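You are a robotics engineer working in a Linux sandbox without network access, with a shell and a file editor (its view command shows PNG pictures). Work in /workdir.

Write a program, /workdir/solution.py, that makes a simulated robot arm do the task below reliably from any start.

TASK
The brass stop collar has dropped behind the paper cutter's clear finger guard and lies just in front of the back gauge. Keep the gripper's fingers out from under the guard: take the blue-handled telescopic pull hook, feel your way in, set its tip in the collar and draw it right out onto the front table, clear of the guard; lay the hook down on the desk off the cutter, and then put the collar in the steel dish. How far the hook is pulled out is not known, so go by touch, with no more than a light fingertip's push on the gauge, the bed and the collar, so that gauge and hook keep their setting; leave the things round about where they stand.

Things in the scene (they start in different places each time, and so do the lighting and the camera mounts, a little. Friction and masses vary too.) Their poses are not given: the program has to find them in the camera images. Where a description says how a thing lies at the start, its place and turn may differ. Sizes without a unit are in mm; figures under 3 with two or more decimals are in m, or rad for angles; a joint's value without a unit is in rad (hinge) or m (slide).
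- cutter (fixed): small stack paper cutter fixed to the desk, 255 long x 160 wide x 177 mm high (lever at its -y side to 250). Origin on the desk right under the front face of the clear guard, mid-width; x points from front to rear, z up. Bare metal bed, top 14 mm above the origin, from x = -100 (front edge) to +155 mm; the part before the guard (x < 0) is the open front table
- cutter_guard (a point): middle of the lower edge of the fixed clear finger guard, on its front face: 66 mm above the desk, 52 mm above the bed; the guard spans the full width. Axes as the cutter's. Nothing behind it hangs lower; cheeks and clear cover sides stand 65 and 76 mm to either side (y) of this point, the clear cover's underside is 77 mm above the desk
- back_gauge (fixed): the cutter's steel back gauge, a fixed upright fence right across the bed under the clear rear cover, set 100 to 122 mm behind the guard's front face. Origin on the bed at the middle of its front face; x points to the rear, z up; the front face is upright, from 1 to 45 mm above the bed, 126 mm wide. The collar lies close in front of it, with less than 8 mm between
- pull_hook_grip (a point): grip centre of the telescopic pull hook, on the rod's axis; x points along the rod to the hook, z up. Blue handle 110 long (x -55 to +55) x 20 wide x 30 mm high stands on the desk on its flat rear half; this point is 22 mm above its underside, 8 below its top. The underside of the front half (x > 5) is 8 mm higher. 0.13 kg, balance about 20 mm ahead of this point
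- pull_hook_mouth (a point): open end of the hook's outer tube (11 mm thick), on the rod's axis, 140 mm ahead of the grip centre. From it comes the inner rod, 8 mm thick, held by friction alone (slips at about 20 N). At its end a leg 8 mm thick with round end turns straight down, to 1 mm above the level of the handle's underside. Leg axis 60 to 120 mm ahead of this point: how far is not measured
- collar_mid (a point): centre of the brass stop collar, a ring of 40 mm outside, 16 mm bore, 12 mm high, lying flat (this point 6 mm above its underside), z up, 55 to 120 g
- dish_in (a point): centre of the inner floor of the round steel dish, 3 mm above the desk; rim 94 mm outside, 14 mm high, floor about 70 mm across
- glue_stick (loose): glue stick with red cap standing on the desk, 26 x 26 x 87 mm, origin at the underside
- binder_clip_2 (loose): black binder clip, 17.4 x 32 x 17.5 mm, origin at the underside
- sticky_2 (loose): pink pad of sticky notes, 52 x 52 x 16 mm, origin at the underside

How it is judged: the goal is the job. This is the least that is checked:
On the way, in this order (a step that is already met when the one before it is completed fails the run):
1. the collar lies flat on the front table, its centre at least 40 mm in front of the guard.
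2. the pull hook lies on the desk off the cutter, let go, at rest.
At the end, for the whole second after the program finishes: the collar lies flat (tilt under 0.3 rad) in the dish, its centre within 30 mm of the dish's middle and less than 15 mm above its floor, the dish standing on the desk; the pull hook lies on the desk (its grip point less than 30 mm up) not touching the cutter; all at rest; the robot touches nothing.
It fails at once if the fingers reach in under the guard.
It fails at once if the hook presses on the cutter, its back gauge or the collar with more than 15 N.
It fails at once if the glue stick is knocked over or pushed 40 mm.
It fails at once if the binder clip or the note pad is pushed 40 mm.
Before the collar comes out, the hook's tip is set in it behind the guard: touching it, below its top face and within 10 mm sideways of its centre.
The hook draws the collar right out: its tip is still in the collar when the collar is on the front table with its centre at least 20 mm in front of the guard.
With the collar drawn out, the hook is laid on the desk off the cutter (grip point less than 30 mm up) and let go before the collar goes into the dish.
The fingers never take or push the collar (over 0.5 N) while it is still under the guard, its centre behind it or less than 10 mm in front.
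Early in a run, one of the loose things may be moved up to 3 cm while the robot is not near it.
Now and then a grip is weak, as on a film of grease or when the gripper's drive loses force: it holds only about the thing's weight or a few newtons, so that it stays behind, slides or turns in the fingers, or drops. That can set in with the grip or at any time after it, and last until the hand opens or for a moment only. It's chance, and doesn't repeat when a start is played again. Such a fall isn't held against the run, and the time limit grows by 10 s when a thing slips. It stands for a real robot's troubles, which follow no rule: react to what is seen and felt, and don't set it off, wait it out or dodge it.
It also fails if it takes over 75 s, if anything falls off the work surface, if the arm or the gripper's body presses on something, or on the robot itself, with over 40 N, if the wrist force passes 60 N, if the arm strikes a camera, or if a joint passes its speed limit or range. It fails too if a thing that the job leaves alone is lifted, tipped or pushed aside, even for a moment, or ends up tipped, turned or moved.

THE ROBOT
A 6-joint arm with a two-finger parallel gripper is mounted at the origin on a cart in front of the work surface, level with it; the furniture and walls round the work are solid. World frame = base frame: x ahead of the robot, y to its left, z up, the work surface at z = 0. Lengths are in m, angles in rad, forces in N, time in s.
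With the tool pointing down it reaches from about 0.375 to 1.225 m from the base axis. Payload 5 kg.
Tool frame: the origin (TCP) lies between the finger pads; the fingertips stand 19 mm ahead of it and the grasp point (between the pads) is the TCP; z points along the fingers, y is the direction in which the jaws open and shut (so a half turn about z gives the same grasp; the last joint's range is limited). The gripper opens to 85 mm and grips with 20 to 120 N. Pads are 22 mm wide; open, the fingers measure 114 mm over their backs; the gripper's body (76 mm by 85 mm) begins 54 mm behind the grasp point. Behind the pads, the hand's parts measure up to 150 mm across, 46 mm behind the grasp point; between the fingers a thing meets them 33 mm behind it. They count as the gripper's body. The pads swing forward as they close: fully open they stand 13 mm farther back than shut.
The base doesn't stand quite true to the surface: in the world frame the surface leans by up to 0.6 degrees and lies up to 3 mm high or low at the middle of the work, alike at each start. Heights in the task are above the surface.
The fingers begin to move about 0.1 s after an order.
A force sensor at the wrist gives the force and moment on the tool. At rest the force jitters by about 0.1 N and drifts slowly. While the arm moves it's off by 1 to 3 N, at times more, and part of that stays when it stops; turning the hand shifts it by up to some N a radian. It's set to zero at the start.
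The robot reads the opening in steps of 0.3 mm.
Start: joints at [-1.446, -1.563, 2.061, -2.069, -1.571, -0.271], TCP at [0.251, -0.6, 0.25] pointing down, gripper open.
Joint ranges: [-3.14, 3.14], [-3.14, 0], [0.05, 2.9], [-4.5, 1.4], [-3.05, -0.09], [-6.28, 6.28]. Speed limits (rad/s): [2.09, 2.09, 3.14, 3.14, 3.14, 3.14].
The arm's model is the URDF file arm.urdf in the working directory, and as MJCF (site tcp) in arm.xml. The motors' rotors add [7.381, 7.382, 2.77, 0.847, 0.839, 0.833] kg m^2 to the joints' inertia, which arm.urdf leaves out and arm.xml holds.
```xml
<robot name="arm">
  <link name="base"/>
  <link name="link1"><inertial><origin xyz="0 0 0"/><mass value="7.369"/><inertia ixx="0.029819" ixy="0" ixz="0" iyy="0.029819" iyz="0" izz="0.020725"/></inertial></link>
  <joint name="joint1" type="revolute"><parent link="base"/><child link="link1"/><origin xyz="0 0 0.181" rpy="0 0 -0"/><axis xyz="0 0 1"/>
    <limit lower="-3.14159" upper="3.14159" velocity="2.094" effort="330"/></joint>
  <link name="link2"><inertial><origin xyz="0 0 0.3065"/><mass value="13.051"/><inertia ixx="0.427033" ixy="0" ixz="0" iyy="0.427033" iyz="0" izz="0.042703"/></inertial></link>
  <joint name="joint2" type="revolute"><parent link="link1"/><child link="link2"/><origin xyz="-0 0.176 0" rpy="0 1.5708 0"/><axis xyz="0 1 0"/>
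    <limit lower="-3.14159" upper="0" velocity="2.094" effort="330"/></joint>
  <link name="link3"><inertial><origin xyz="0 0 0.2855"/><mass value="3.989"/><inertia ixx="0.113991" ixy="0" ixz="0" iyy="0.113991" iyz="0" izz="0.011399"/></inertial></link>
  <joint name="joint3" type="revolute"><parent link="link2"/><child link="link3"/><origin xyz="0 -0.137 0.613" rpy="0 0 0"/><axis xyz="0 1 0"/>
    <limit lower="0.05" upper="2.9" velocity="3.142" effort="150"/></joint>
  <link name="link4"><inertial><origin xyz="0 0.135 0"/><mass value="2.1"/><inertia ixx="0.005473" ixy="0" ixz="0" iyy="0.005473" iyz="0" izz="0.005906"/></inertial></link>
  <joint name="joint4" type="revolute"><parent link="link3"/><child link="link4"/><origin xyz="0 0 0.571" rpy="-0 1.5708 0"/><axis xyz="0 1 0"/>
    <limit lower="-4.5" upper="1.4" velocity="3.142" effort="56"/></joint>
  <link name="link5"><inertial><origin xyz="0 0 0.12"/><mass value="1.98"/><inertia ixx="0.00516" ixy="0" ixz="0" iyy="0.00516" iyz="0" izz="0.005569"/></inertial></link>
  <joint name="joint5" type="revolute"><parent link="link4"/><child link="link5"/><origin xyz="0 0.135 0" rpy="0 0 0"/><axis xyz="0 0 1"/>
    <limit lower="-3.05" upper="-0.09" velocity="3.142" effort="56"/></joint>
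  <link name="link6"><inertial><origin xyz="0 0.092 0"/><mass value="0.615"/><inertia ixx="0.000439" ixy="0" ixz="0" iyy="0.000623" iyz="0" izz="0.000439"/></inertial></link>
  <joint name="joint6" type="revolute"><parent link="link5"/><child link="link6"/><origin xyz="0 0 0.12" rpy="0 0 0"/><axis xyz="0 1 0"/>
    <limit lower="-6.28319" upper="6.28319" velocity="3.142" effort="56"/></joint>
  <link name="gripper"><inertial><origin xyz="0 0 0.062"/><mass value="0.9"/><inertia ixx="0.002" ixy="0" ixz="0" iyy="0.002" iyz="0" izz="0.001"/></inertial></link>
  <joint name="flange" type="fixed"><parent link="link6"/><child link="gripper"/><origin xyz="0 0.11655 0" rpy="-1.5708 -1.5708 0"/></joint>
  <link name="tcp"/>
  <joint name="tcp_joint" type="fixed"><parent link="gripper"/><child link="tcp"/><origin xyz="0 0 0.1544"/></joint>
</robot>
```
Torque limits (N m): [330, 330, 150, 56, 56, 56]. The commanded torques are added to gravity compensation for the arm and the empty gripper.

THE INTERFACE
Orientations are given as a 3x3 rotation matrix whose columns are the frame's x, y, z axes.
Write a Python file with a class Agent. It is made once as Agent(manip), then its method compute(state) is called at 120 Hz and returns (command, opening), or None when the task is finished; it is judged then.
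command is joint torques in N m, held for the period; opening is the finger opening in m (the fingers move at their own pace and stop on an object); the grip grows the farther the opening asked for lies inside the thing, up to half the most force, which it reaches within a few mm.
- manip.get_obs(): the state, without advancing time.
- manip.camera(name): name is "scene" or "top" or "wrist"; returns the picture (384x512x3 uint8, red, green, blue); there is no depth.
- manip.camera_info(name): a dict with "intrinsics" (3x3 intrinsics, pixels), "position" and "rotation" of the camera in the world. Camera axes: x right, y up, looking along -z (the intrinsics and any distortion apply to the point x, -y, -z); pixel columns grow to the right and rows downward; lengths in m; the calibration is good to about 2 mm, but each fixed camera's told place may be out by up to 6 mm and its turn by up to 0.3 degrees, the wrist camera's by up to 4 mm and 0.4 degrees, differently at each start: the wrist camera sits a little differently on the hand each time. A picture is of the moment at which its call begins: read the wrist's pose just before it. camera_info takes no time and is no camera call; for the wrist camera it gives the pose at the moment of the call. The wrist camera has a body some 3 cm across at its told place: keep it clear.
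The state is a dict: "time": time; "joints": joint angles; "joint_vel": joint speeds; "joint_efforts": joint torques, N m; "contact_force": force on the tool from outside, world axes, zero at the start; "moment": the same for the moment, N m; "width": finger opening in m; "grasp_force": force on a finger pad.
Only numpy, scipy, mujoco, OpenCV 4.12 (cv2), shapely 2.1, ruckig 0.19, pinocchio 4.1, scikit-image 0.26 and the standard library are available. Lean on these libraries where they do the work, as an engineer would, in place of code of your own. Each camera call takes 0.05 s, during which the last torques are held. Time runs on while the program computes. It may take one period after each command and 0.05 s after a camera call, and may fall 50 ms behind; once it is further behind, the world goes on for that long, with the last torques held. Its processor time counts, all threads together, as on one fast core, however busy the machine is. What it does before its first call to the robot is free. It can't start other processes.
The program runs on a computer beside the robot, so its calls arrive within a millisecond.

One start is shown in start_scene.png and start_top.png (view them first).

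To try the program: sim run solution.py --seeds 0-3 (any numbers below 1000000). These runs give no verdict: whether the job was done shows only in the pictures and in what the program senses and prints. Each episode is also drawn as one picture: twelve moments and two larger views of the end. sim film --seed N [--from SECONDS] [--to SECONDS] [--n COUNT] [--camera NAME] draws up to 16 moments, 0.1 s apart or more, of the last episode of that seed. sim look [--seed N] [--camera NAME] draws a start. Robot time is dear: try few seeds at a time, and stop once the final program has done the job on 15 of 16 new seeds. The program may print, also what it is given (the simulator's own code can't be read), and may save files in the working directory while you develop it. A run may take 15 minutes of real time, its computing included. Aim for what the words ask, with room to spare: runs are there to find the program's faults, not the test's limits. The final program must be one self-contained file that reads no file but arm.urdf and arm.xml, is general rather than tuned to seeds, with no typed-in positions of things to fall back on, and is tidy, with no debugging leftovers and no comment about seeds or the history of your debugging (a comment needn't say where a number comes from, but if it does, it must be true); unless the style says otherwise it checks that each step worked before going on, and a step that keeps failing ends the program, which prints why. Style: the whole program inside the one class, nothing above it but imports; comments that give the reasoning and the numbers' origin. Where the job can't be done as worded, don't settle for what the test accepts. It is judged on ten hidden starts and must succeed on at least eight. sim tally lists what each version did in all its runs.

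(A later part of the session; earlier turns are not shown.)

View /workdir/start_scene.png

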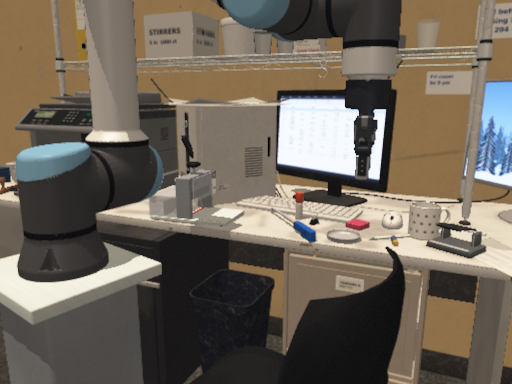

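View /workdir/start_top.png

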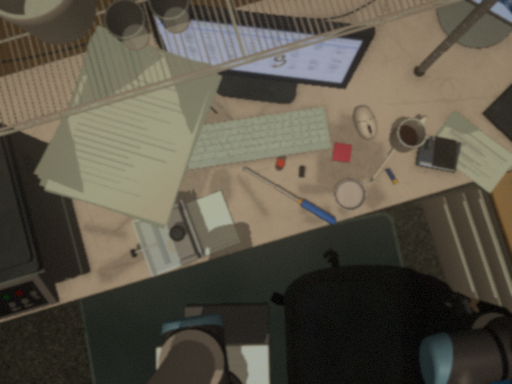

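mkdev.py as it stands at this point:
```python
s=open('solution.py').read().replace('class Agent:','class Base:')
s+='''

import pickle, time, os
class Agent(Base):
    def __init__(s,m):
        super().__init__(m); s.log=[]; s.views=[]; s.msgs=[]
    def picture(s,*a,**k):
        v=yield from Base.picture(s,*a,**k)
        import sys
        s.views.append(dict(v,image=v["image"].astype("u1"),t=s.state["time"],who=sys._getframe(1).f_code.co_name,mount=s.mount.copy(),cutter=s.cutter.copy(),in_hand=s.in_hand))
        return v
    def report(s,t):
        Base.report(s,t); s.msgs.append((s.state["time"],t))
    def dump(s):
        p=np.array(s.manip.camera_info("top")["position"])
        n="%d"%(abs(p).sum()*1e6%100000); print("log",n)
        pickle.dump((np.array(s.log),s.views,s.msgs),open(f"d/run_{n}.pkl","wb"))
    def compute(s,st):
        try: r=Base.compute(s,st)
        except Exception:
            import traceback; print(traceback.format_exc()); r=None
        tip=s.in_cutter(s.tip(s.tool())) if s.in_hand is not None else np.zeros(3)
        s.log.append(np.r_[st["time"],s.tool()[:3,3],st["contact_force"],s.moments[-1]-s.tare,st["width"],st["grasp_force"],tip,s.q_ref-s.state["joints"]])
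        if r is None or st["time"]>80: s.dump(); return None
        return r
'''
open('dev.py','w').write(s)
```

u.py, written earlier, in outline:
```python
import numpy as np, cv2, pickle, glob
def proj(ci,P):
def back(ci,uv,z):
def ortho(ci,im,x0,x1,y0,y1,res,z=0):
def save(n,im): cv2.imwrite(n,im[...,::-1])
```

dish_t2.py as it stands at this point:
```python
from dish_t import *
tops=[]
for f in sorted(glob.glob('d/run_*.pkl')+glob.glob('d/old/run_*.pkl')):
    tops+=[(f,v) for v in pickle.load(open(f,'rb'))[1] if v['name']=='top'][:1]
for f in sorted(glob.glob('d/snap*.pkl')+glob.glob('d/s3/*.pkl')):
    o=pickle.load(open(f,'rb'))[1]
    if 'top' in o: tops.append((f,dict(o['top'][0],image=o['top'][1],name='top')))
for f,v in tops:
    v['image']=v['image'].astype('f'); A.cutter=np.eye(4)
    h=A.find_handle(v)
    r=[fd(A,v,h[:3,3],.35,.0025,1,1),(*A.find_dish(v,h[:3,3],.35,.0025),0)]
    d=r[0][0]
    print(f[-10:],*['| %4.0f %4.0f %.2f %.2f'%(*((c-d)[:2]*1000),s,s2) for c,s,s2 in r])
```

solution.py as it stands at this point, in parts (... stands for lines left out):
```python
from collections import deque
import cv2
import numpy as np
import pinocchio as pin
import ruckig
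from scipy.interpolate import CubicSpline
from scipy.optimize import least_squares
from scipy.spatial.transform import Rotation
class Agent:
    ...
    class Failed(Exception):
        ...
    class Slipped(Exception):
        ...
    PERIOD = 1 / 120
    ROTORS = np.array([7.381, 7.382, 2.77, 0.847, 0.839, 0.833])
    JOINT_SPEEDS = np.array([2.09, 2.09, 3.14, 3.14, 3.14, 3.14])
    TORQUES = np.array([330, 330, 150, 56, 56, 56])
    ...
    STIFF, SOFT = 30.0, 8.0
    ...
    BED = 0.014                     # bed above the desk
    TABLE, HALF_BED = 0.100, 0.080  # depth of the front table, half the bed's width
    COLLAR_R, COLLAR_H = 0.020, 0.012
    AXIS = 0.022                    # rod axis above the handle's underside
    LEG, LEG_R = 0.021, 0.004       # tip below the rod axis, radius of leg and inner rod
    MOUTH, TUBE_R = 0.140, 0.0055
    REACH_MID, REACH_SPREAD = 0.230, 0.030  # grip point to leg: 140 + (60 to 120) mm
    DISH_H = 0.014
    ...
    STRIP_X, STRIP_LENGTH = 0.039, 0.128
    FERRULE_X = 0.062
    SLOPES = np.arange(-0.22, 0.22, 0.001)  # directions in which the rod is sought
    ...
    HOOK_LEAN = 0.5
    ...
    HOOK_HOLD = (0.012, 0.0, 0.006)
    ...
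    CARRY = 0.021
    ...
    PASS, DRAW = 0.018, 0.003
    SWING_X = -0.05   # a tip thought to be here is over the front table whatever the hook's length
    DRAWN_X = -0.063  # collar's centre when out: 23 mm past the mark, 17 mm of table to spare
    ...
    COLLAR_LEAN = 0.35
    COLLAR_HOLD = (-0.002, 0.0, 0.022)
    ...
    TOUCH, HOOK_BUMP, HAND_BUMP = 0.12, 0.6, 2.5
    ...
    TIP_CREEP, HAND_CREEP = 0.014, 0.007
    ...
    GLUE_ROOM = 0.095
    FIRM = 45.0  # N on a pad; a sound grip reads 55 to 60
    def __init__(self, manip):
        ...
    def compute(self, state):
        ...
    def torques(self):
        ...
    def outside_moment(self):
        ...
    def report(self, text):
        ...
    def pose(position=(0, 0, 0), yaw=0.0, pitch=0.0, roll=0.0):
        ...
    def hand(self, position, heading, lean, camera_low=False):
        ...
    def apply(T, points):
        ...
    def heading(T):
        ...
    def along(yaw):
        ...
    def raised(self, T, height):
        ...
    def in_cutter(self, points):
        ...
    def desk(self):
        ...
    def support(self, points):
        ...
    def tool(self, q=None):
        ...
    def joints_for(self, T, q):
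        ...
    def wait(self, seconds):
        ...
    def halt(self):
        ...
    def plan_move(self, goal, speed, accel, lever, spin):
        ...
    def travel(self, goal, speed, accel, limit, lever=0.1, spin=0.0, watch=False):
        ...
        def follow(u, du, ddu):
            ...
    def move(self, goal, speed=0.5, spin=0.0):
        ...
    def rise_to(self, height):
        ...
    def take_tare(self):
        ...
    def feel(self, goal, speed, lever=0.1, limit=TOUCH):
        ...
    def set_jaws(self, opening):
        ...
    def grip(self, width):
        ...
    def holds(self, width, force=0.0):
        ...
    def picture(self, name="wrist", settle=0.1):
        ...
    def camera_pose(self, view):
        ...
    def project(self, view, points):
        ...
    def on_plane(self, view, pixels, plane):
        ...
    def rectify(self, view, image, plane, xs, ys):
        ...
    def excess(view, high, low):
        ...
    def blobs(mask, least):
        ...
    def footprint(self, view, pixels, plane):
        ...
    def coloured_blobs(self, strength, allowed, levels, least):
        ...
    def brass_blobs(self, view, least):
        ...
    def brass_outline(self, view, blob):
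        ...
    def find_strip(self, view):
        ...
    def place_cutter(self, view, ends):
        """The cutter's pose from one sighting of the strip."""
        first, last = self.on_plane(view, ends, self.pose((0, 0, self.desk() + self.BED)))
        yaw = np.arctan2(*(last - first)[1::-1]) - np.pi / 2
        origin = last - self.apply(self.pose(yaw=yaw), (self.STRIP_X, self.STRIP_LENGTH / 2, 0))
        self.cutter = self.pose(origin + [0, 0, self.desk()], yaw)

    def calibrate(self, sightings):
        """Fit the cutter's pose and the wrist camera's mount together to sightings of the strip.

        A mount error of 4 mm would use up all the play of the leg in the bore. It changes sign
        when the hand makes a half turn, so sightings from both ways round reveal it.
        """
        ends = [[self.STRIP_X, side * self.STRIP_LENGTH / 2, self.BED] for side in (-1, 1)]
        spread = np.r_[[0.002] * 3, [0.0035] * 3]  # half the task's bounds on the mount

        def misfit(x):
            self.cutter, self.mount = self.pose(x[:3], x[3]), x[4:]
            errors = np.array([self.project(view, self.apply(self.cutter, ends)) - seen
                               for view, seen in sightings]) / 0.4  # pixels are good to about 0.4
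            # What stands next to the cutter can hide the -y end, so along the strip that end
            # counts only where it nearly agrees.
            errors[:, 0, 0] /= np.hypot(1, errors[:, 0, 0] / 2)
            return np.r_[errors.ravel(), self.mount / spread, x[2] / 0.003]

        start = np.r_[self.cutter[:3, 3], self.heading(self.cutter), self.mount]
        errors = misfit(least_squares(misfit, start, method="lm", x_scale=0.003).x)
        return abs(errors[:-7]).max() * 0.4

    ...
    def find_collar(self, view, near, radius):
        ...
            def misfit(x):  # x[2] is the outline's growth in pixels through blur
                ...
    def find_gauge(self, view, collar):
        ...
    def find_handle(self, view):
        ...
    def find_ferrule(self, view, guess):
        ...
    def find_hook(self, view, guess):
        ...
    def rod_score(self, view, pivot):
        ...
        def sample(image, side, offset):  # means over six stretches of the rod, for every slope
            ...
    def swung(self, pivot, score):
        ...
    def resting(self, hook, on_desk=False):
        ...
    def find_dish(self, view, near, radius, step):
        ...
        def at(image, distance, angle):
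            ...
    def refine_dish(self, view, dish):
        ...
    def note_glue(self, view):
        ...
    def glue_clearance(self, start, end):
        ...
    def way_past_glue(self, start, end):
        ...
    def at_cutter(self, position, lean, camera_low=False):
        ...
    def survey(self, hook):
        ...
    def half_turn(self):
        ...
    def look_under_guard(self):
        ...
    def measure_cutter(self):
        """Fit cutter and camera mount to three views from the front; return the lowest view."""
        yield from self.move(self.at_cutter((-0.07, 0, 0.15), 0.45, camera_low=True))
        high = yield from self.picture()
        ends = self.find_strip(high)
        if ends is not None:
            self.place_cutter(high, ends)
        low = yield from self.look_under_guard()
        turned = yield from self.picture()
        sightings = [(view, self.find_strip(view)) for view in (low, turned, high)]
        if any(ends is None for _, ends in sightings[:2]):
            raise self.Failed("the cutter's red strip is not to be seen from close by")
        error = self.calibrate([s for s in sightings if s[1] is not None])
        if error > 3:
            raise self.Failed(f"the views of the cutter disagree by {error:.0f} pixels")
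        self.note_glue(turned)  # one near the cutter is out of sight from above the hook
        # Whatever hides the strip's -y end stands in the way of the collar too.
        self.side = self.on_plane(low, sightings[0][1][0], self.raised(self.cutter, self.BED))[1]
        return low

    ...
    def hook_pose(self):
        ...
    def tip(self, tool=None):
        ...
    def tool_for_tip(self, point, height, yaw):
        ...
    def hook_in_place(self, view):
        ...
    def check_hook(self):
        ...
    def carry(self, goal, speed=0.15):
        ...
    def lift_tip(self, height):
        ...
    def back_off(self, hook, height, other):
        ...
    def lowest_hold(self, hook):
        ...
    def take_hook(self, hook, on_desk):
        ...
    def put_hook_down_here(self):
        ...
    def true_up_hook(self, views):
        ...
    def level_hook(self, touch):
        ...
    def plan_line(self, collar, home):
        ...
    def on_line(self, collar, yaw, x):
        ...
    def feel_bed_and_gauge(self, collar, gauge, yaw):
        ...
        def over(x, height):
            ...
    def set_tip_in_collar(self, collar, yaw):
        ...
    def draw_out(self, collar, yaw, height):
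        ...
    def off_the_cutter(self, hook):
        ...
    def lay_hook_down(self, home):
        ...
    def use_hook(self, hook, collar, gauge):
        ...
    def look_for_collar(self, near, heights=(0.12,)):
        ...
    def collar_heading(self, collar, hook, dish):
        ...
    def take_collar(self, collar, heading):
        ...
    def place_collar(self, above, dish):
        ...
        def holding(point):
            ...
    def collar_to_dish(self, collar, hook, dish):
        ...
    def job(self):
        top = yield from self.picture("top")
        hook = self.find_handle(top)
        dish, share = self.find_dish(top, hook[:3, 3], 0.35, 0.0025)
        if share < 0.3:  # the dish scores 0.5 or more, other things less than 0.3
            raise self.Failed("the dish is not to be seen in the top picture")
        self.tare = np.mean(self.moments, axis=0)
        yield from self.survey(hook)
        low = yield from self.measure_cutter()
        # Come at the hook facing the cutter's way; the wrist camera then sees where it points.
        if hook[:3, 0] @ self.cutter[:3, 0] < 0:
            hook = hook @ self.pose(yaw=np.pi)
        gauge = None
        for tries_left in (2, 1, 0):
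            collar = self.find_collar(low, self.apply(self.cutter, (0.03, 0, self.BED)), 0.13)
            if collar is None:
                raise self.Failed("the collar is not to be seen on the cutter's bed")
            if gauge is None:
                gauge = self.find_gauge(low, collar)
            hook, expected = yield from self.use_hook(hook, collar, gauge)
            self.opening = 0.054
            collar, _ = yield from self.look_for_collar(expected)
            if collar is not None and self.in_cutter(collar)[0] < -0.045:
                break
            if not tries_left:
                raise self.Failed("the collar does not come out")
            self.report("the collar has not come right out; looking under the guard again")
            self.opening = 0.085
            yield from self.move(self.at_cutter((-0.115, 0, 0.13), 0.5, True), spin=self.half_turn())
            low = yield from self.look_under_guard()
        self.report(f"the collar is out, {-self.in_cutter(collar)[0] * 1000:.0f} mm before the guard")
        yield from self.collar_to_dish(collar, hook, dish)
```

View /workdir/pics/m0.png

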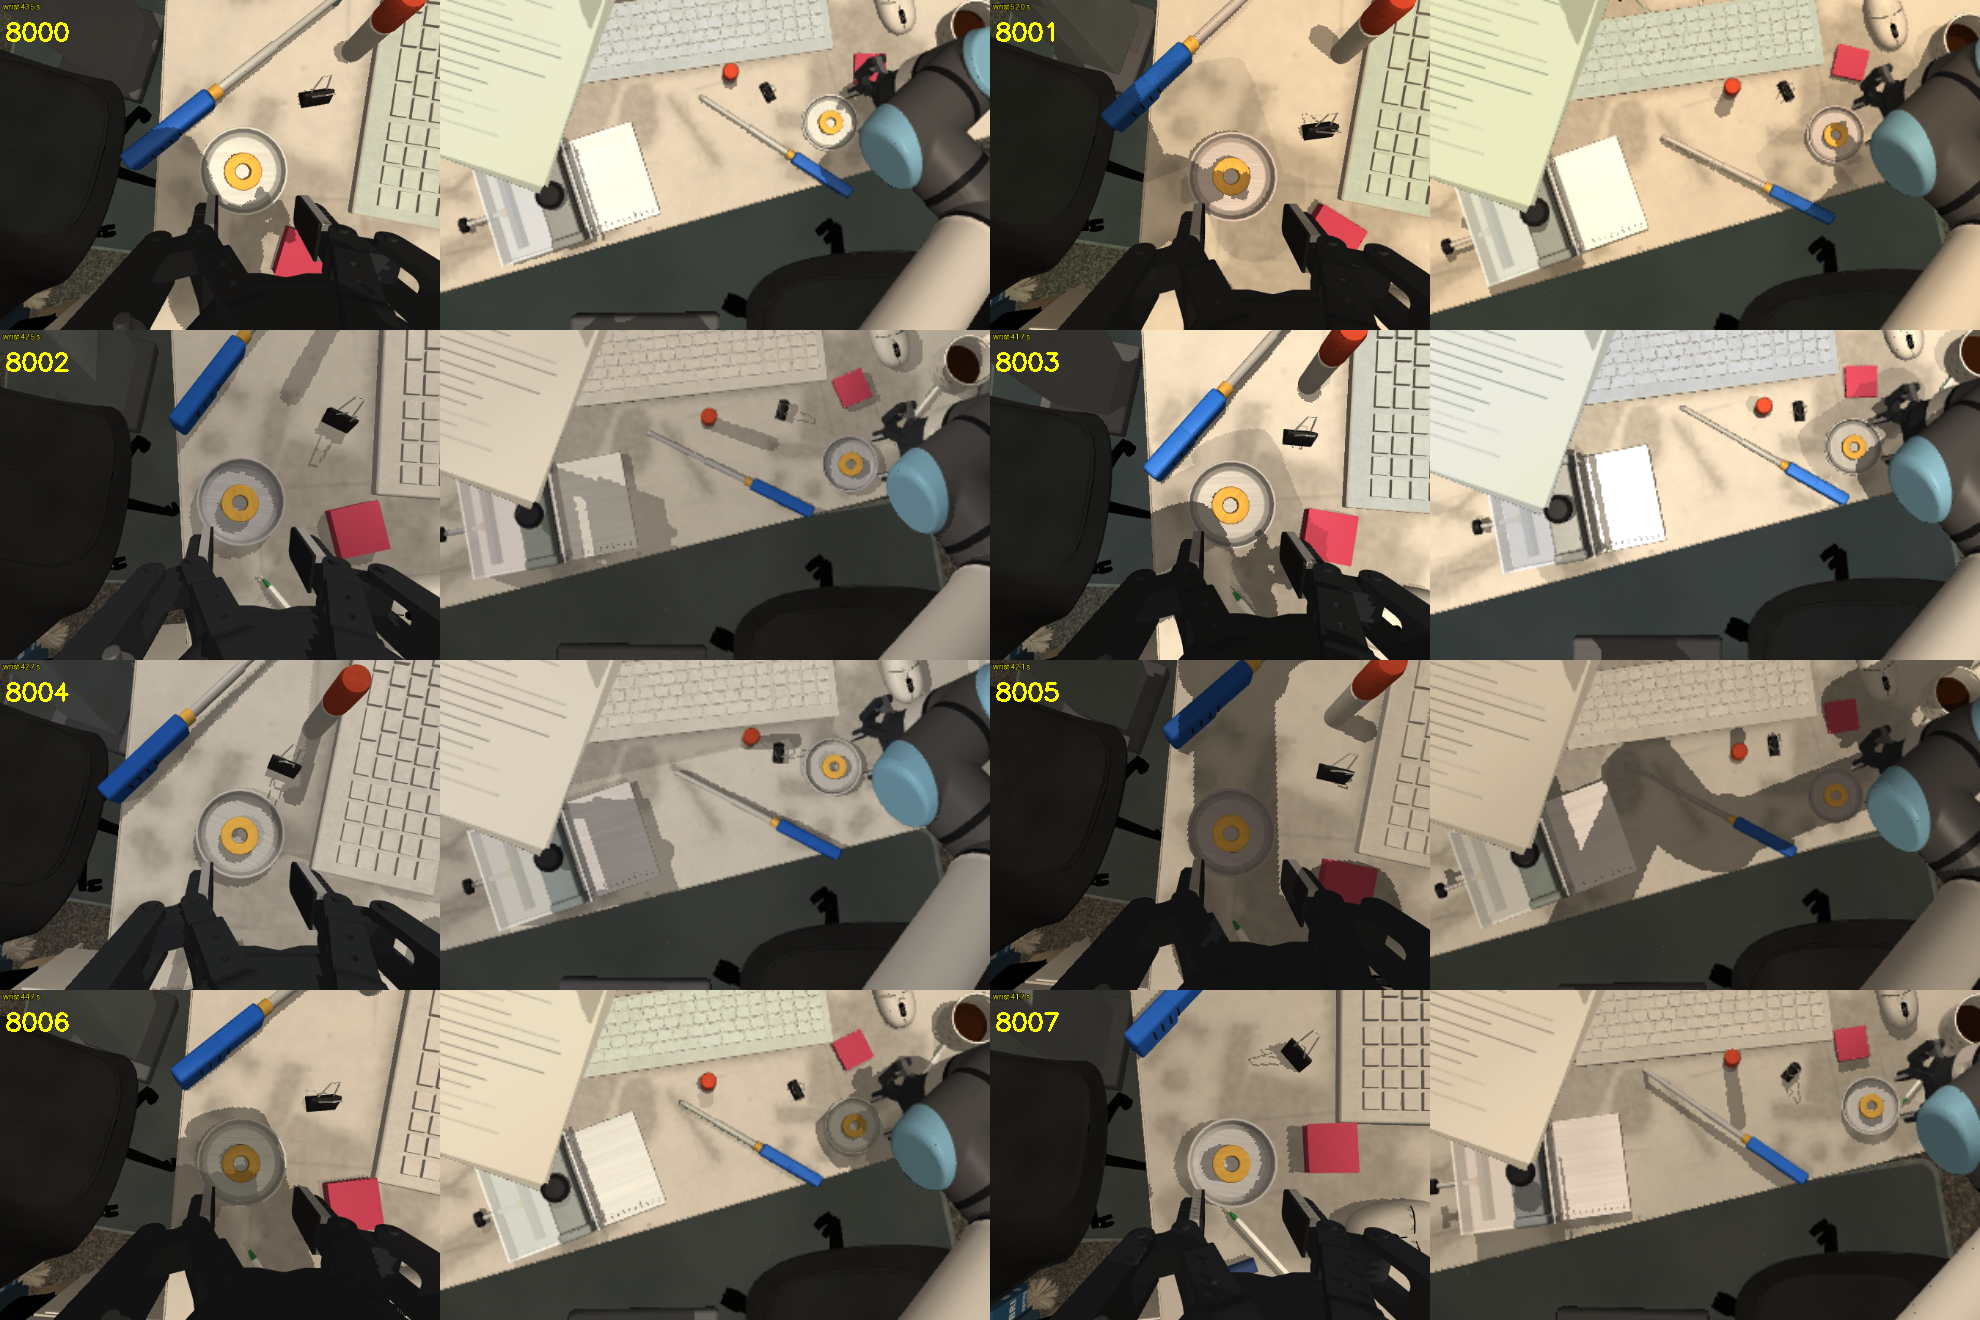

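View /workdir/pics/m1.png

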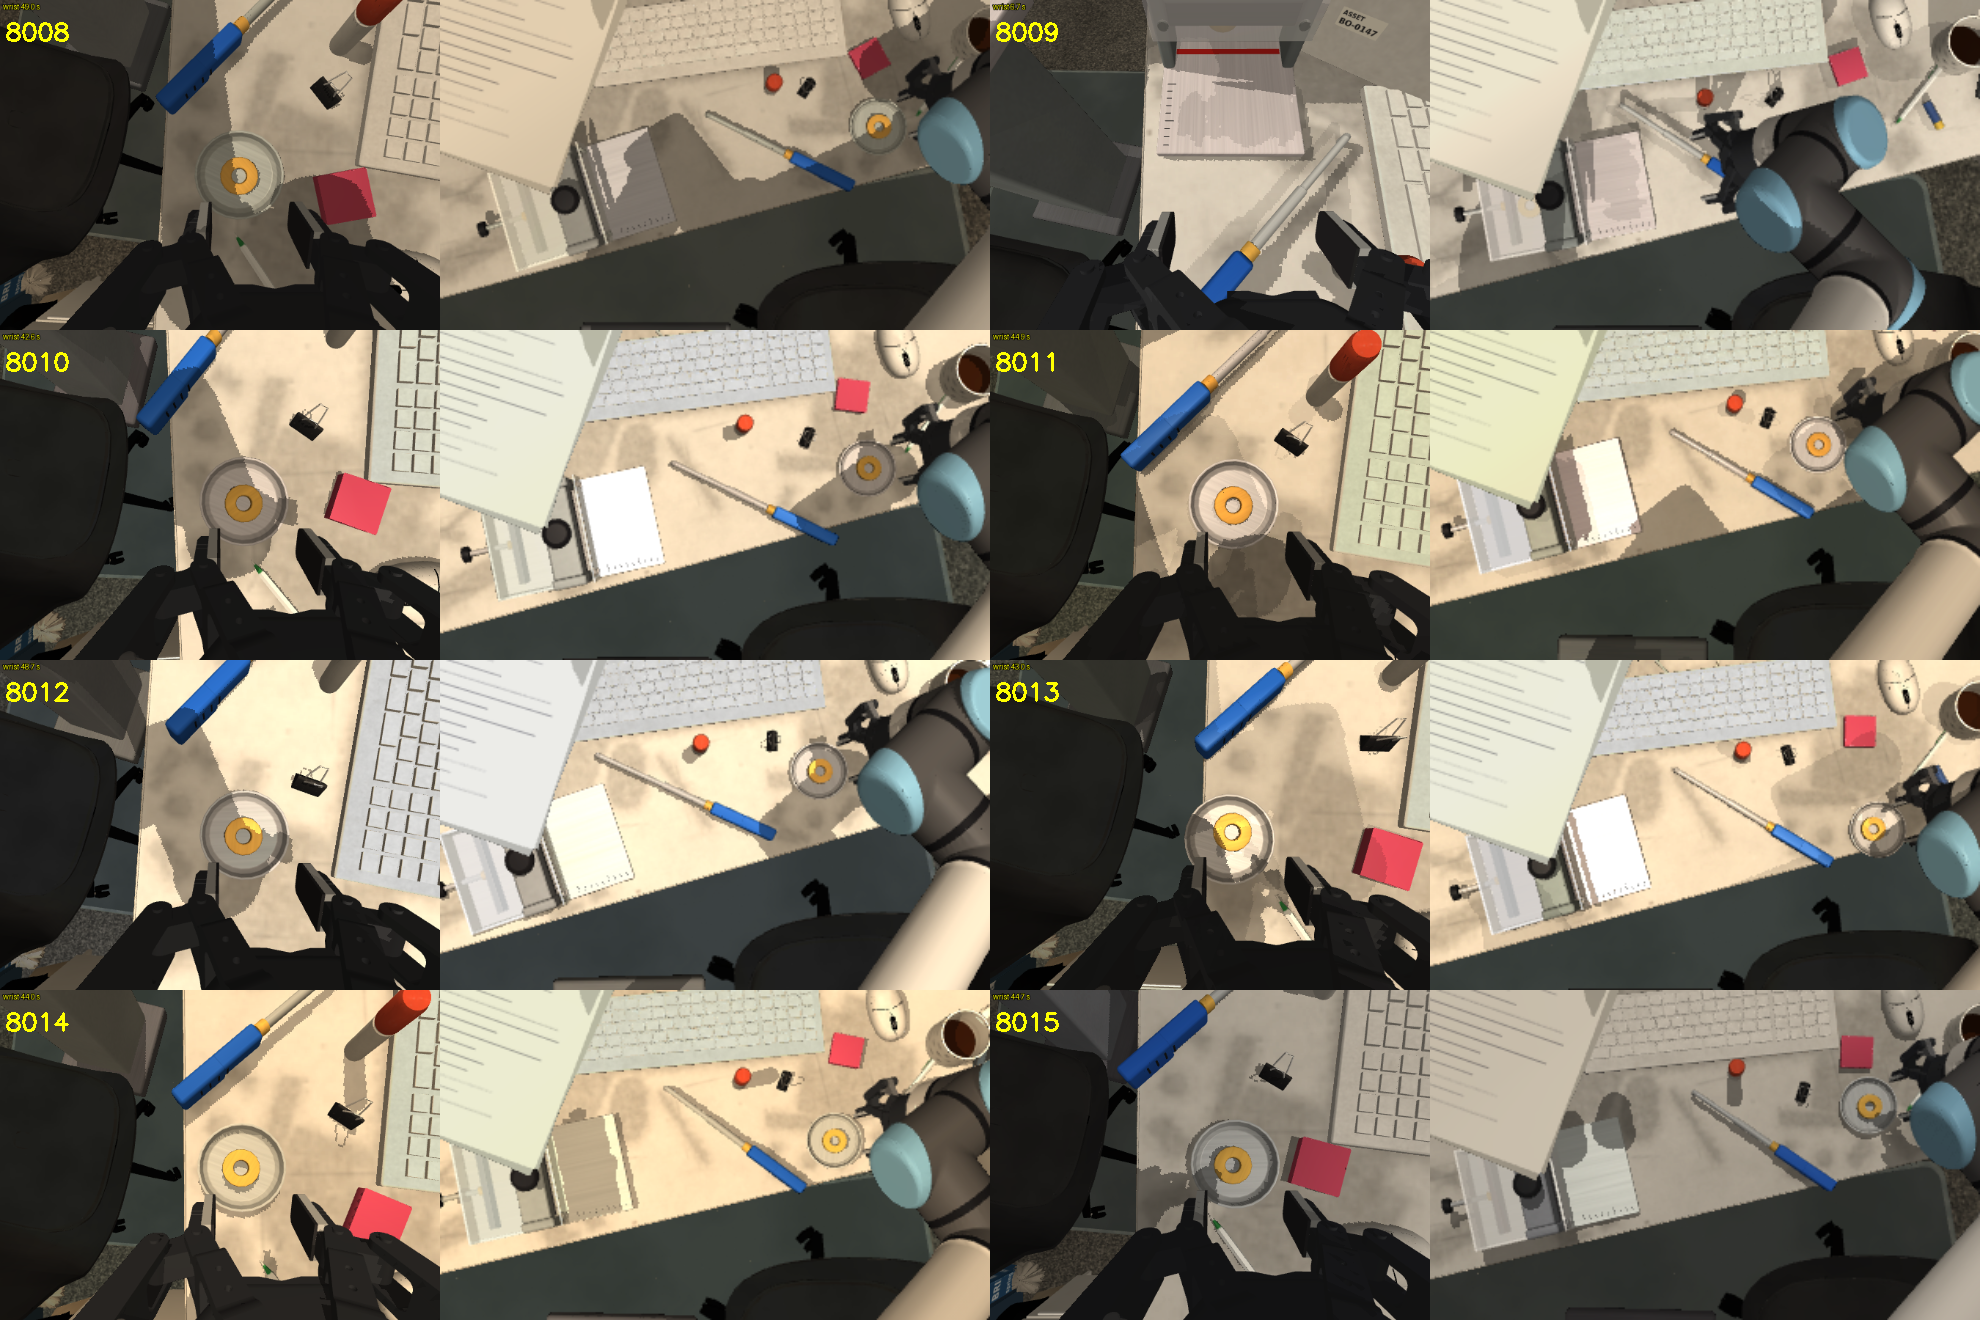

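```bash
cd /workdir; python mkdev.py; sim run dev.py --seeds 8009 | tee o.txt | tail -6; N=$(grep -o "log [0-9]*" o.txt | cut -d' ' -f2); cat > c9.py <<E
import pickle,numpy as np,cv2,solution
from u import save
A=solution.Agent(None)
log,views,msgs=pickle.load(open('d/run_$N.pkl','rb'))
T=[]
for v in views[1:]:
    im=v['image'].copy(); v['image']=im.astype('f'); A.cutter=v['cutter'];A.mount=v['mount']
    e=A.find_strip(v); print(v['who'],e if e is None else e.round(1).tolist())
    if e is not None:
        for p in e: cv2.circle(im,tuple(int(x) for x in p),4,(0,255,0))
    T.append(im)
T=T[-4:]
save('pics/a.png',cv2.resize(np.vstack([np.hstack(T[:2]),np.hstack(T[2:])]),None,fx=1.5,fy=1.5))
E
python c9.py
```

View /workdir/pics/a.png

```text
  peaks (forces smoothed over 0.04 s; joint_speed as a share of its limit): {'wrist_N': 2.86, 'joint_speed': 0.7}
  printed:
      5.4 s  giving up: the views of the cutter disagree by 5 pixels
    log 83908
seed 8009 drawn, picture: /workdir/pics/film_167_8009.png
1 run
survey [[159.2, 156.4], [257.1, 170.8]]
measure_cutter [[217.2, 210.7], [335.1, 210.5]]
look_under_guard [[206.1, 204.5], [341.9, 204.1]]
measure_cutter [[338.3, 55.7], [218.2, 55.7]]
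```

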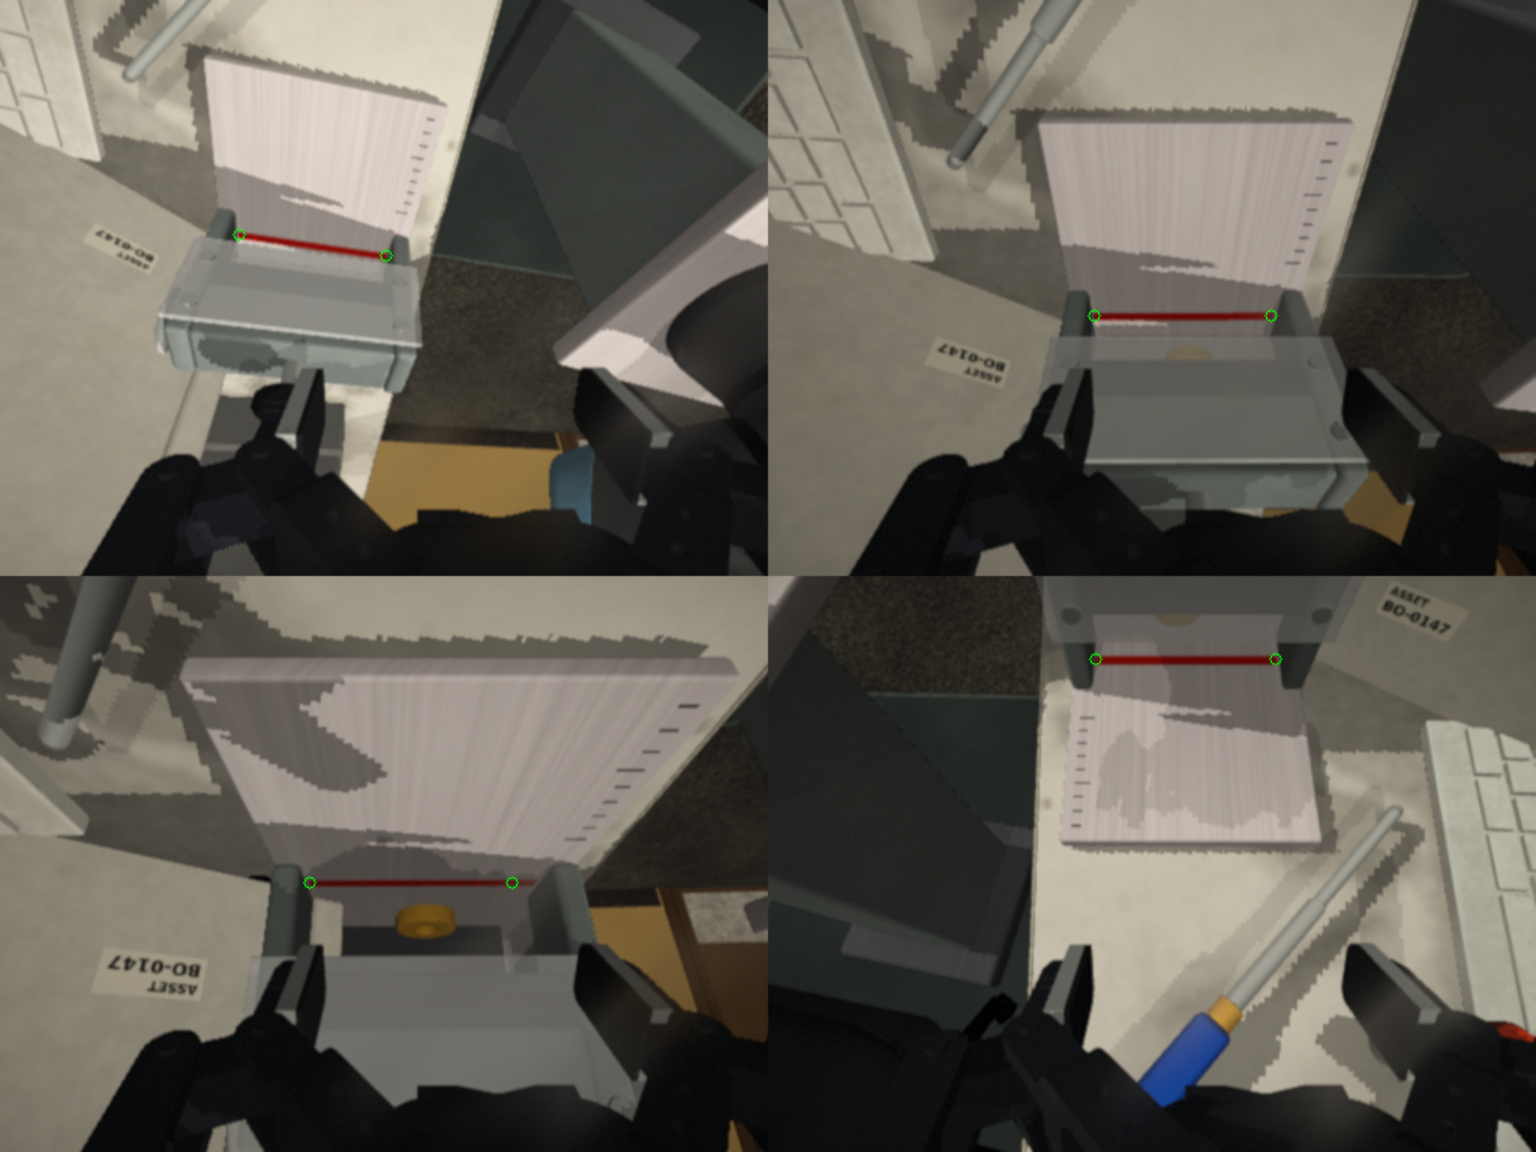

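```bash
cd /workdir; cp solution.py v26.py; python - <<'E'
s=open('solution.py').read()
s=s.replace('''    def calibrate(self, sightings):''','''    def calibrate(self, sightings, short=None):''')
s=s.replace('''        when the hand makes a half turn, so sightings from both ways round reveal it.
        """''','''        when the hand makes a half turn, so sightings from both ways round reveal it. In sighting
        number short, the strip may seem to stop before its +y end. Returns the worst pixel error.
        """''')
s=s.replace('''            errors[:, 0, 0] /= np.hypot(1, errors[:, 0, 0] / 2)
''','''            errors[:, 0, 0] /= np.hypot(1, errors[:, 0, 0] / 2)
            if short is not None:
                errors[short, 1, 0] = 0
''')
s=s.replace('''        error = self.calibrate([s for s in sightings if s[1] is not None])
''','''        sightings = [s for s in sightings if s[1] is not None]
        error = self.calibrate(sightings)
        if error > 3:  # glare can wash out the strip's end in one view; find out in which
            short = min(range(len(sightings)), key=lambda k: self.calibrate(sightings, k))
            error = self.calibrate(sightings, short)
''')
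s=s.replace("# the dish scores 0.5 or more, other things less than 0.3","# the dish scores about 0.5 to 0.9, other things about 0.2")
open('solution.py','w').write(s)
E
diff v26.py solution.py; cat > c10.py <<'E'
import pickle,glob,time,numpy as np,solution
A=solution.Agent(None)
def fit(S,c0):
    A.cutter=c0.copy();A.mount=np.zeros(6)
    e0=e=A.calibrate(S);k=None
    if e>3:
        k=min(range(len(S)),key=lambda k:A.calibrate(S,k)); e=A.calibrate(S,k)
    return e0,e,k,A.cutter[:3,3].copy(),A.mount.copy()
for f in sorted(glob.glob('d/run_*.pkl')+glob.glob('d/old/run_*.pkl')):
    views=pickle.load(open(f,'rb'))[1]
    V=[v for v in views if v['who'] in('measure_cutter','look_under_guard')][:3]
    if len(V)<3 or 'cutter' not in V[0]: continue
    high,low,turned=V; c0=low['cutter']; A.cutter=c0;A.mount=np.zeros(6)
    for v in V: v['image']=v['image'].astype('f')
    S=[(v,A.find_strip(v)) for v in (low,turned,high)]
    if any(s[1] is None for s in S): continue
    t=time.process_time(); r=fit(S,c0); print(f[-9:],'%.1f %.1f'%r[:2],r[2],'%.2fs'%(time.process_time()-t),end=' | ')
    if r[2] is not None: print((r[4][:3]*1000).round(1)); continue
    for k in range(3):
        S2=[(v,e.copy()) for v,e in S]; e=S2[k][1]; e[1]+=.12*(e[0]-e[1])
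        q=fit(S2,c0); print('%.1f>%.1f'%q[:2],q[2],'%.1fmm'%(1000*np.linalg.norm(q[3]-r[3])),end=' | ')
    print()
E
python c10.py
```

```text
468c468
<     def calibrate(self, sightings):
---
>     def calibrate(self, sightings, short=None):
472c472,473
<         when the hand makes a half turn, so sightings from both ways round reveal it.
---
>         when the hand makes a half turn, so sightings from both ways round reveal it. In sighting
>         number short, the strip may seem to stop before its +y end. Returns the worst pixel error.
483a485,486
>             if short is not None:
>                 errors[short, 1, 0] = 0
731c734,738
<         error = self.calibrate([s for s in sightings if s[1] is not None])
---
>         sightings = [s for s in sightings if s[1] is not None]
>         error = self.calibrate(sightings)
>         if error > 3:  # glare can wash out the strip's end in one view; find out in which
>             short = min(range(len(sightings)), key=lambda k: self.calibrate(sightings, k))
>             error = self.calibrate(sightings, short)
1127c1134
<         if share < 0.3:  # the dish scores 0.5 or more, other things less than 0.3
---
>         if share < 0.3:  # the dish scores about 0.5 to 0.9, other things about 0.2
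11937.pkl 0.4 0.4 None 0.06s | 6.9>0.3 0 0.2mm | 0.8>0.8 None 7.6mm | 6.3>0.4 2 0.0mm | 
15414.pkl 0.8 0.8 None 0.01s | 6.2>0.8 0 0.1mm | 0.8>0.8 None 7.0mm | 5.5>0.8 2 0.2mm | 
18614.pkl 0.2 0.2 None 0.03s | 6.8>0.2 0 0.1mm | 0.8>0.8 None 7.5mm | 6.3>0.2 2 0.0mm | 
19192.pkl 0.3 0.3 None 0.04s | 7.0>0.3 0 0.1mm | 0.8>0.8 None 7.4mm | 6.8>0.3 2 0.0mm | 
20297.pkl 0.3 0.3 None 0.02s | 6.7>0.3 0 0.1mm | 0.8>0.8 None 7.5mm | 6.9>0.2 2 0.2mm | 
32548.pkl 0.8 0.8 None 0.01s | 5.7>0.8 0 0.1mm | 0.8>0.8 None 6.6mm | 5.3>0.8 2 0.1mm | 
32807.pkl 0.8 0.8 None 0.01s | 6.4>0.8 0 0.0mm | 0.8>0.8 None 7.8mm | 5.9>0.8 2 0.1mm | 
64827.pkl 0.2 0.2 None 0.02s | 6.6>0.2 0 0.0mm | 0.8>0.8 None 7.5mm | 6.4>0.2 2 0.1mm | 
65531.pkl 0.7 0.7 None 0.03s | 7.2>0.7 0 0.1mm | 0.8>0.8 None 7.6mm | 6.1>0.7 2 0.1mm | 
_7470.pkl 0.3 0.3 None 0.05s | 7.0>0.3 0 0.1mm | 0.8>0.8 None 7.4mm | 6.6>0.3 2 0.0mm | 
75248.pkl 0.3 0.3 None 0.04s | 6.9>0.3 0 0.1mm | 0.8>0.8 None 7.4mm | 6.5>0.3 2 0.0mm | 
75482.pkl 0.1 0.1 None 0.02s | 6.9>0.1 0 0.0mm | 0.8>0.8 None 7.5mm | 6.5>0.1 2 0.0mm | 
76085.pkl 0.6 0.6 None 0.04s | 6.7>0.6 0 0.1mm | 0.8>0.8 None 7.5mm | 6.4>0.6 2 0.1mm | 
76108.pkl 0.8 0.8 None 0.01s | 6.3>0.8 0 0.0mm | 0.8>0.8 None 7.2mm | 5.9>0.8 2 0.0mm | 
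76189.pkl 0.8 0.8 None 0.02s | 5.8>0.8 0 0.0mm | 0.8>0.8 None 6.6mm | 5.5>0.8 2 0.1mm | 
78039.pkl 0.8 0.8 None 0.02s | 6.2>0.8 0 0.1mm | 0.8>0.8 None 7.3mm | 6.1>0.8 2 0.2mm | 
79780.pkl 0.2 0.2 None 0.03s | 6.9>0.2 0 0.1mm | 0.8>0.8 None 7.5mm | 6.6>0.2 2 0.0mm | 
81095.pkl 0.3 0.3 None 0.02s | 6.7>0.3 0 0.1mm | 0.8>0.8 None 7.5mm | 6.8>0.3 2 0.1mm | 
87048.pkl 0.8 0.8 None 0.01s | 6.2>0.8 0 0.1mm | 0.8>0.8 None 7.1mm | 5.9>0.8 2 0.0mm | 
87628.pkl 0.6 0.6 None 0.08s | 6.9>0.8 0 1.8mm | 0.8>0.8 None 9.3mm | 6.2>0.5 2 0.1mm | 
91440.pkl 0.6 0.6 None 0.03s | 6.9>0.6 0 0.1mm | 0.8>0.8 None 7.5mm | 6.5>0.6 2 0.0mm | 
_9146.pkl 0.3 0.3 None 0.03s | 6.8>0.3 0 0.1mm | 0.8>0.8 None 7.5mm | 6.6>0.3 2 0.0mm | 
91822.pkl 0.2 0.2 None 0.03s | 6.7>0.2 0 0.0mm | 0.8>0.8 None 7.5mm | 6.3>0.2 2 0.0mm | 
92891.pkl 0.2 0.2 None 0.01s | 6.7>0.2 0 0.1mm | 0.8>0.8 None 7.4mm | 6.4>0.2 2 0.0mm | 
95524.pkl 0.8 0.8 None 0.03s | 6.5>0.8 0 0.4mm | 0.8>0.8 None 7.9mm | 6.6>0.4 2 2.8mm | 
_9671.pkl 0.2 0.2 None 0.03s | 6.9>0.1 0 0.1mm | 0.8>0.8 None 7.5mm | 6.3>0.2 2 0.0mm | 
98593.pkl 0.6 0.6 None 0.04s | 6.7>0.6 0 0.0mm | 0.8>0.8 None 7.7mm | 6.5>0.6 2 0.0mm | 
24213.pkl 0.8 0.8 None 0.01s | 5.8>0.8 0 0.0mm | 0.8>0.8 None 6.6mm | 5.5>0.8 2 0.0mm | 
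55545.pkl 0.3 0.3 None 0.01s | 6.7>0.2 0 0.1mm | 0.8>0.8 None 7.5mm | 6.7>0.1 2 0.1mm | 
64734.pkl 0.2 0.2 None 0.03s | 7.2>0.2 0 0.1mm | 0.8>0.8 None 7.5mm | 6.6>0.2 2 0.1mm | 
83908.pkl 5.0 0.6 0 0.12s | [ 1.   1.8 -1.2]
```

```bash
cd /workdir; sim run solution.py --seeds 8009; sim tally | tail -3; grep -n -i "seed\|debug\|pickle\|open(" solution.py; head -12 solution.py
```

```text
seed 8009: ran (43.61 s, 0.07 s of it while the program computed)
  peaks (forces smoothed over 0.04 s; joint_speed as a share of its limit): {'wrist_N': 5.49, 'joint_speed': 0.7}
  printed:
     20.1 s  gauge felt: the hook is pulled out 83 mm
     31.8 s  the collar is out, 64 mm before the guard
     42.3 s  done: the collar lies 1 mm from the dish's middle
seed 8009 drawn, picture: /workdir/pics/film_168_8009.png
1 run
version 26, solution.py: 16 runs, on seeds 8000-8015; peak wrist force 8 N, highest fall 0 mm, largest shift of a thing to be left alone 0 mm
version 27, dev.py: 1 runs, on seeds 8009; peak wrist force 3 N, highest fall 0 mm, largest shift of a thing to be left alone 0 mm
version 28, solution.py as it stands: 1 runs, on seeds 8009; peak wrist force 6 N, highest fall 0 mm, largest shift of a thing to be left alone 0 mm
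from collections import deque

import cv2
import numpy as np
import pinocchio as pin
import ruckig
from scipy.interpolate import CubicSpline
from scipy.optimize import least_squares
from scipy.spatial.transform import Rotation


class Agent:
```

View /workdir/pics/film_168_8009.png

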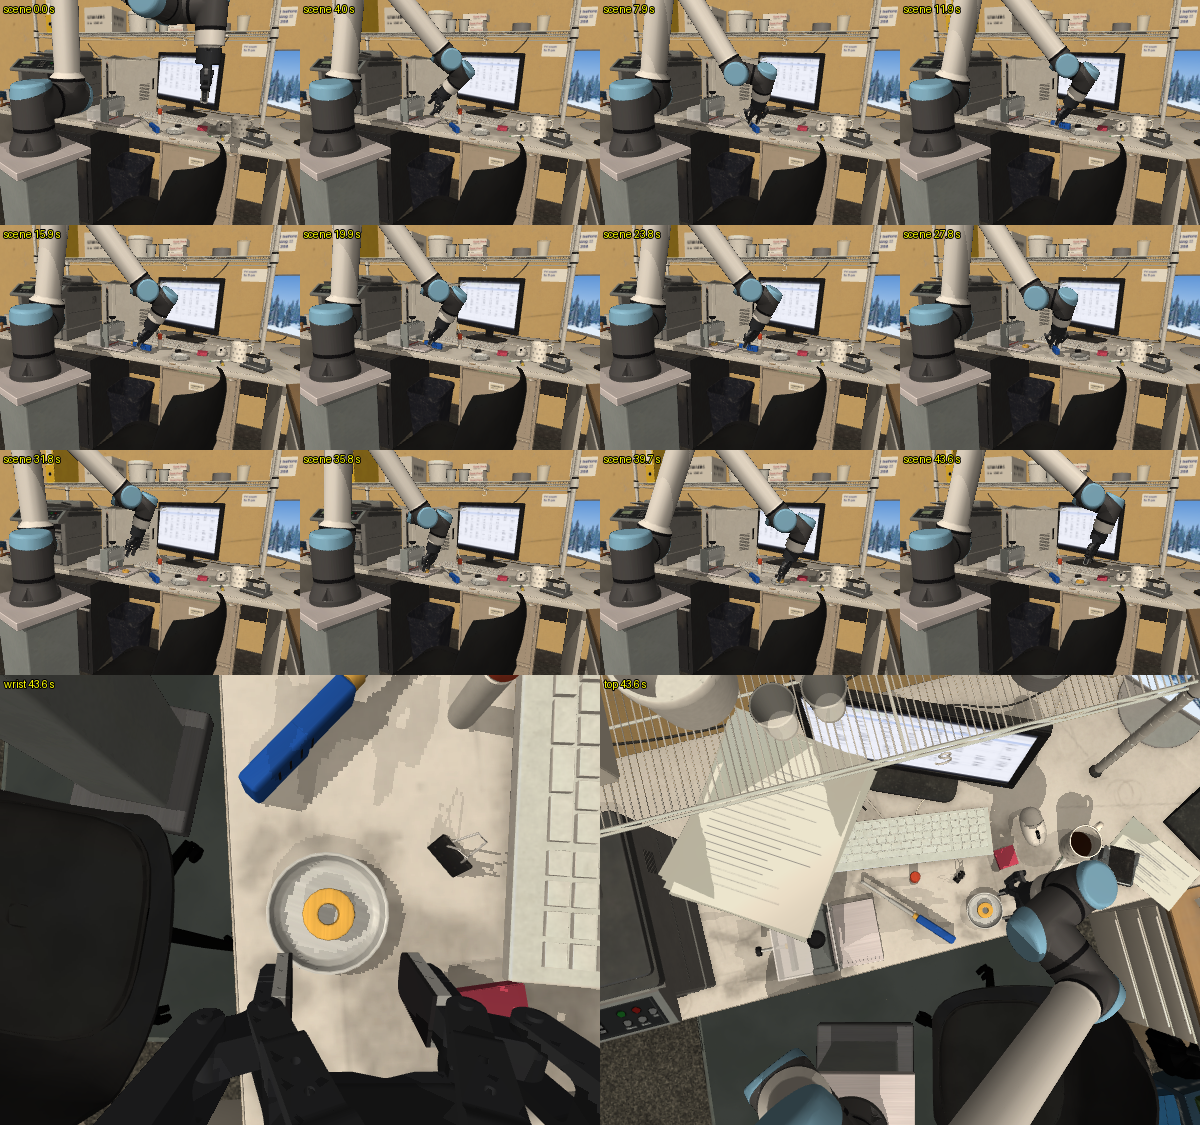

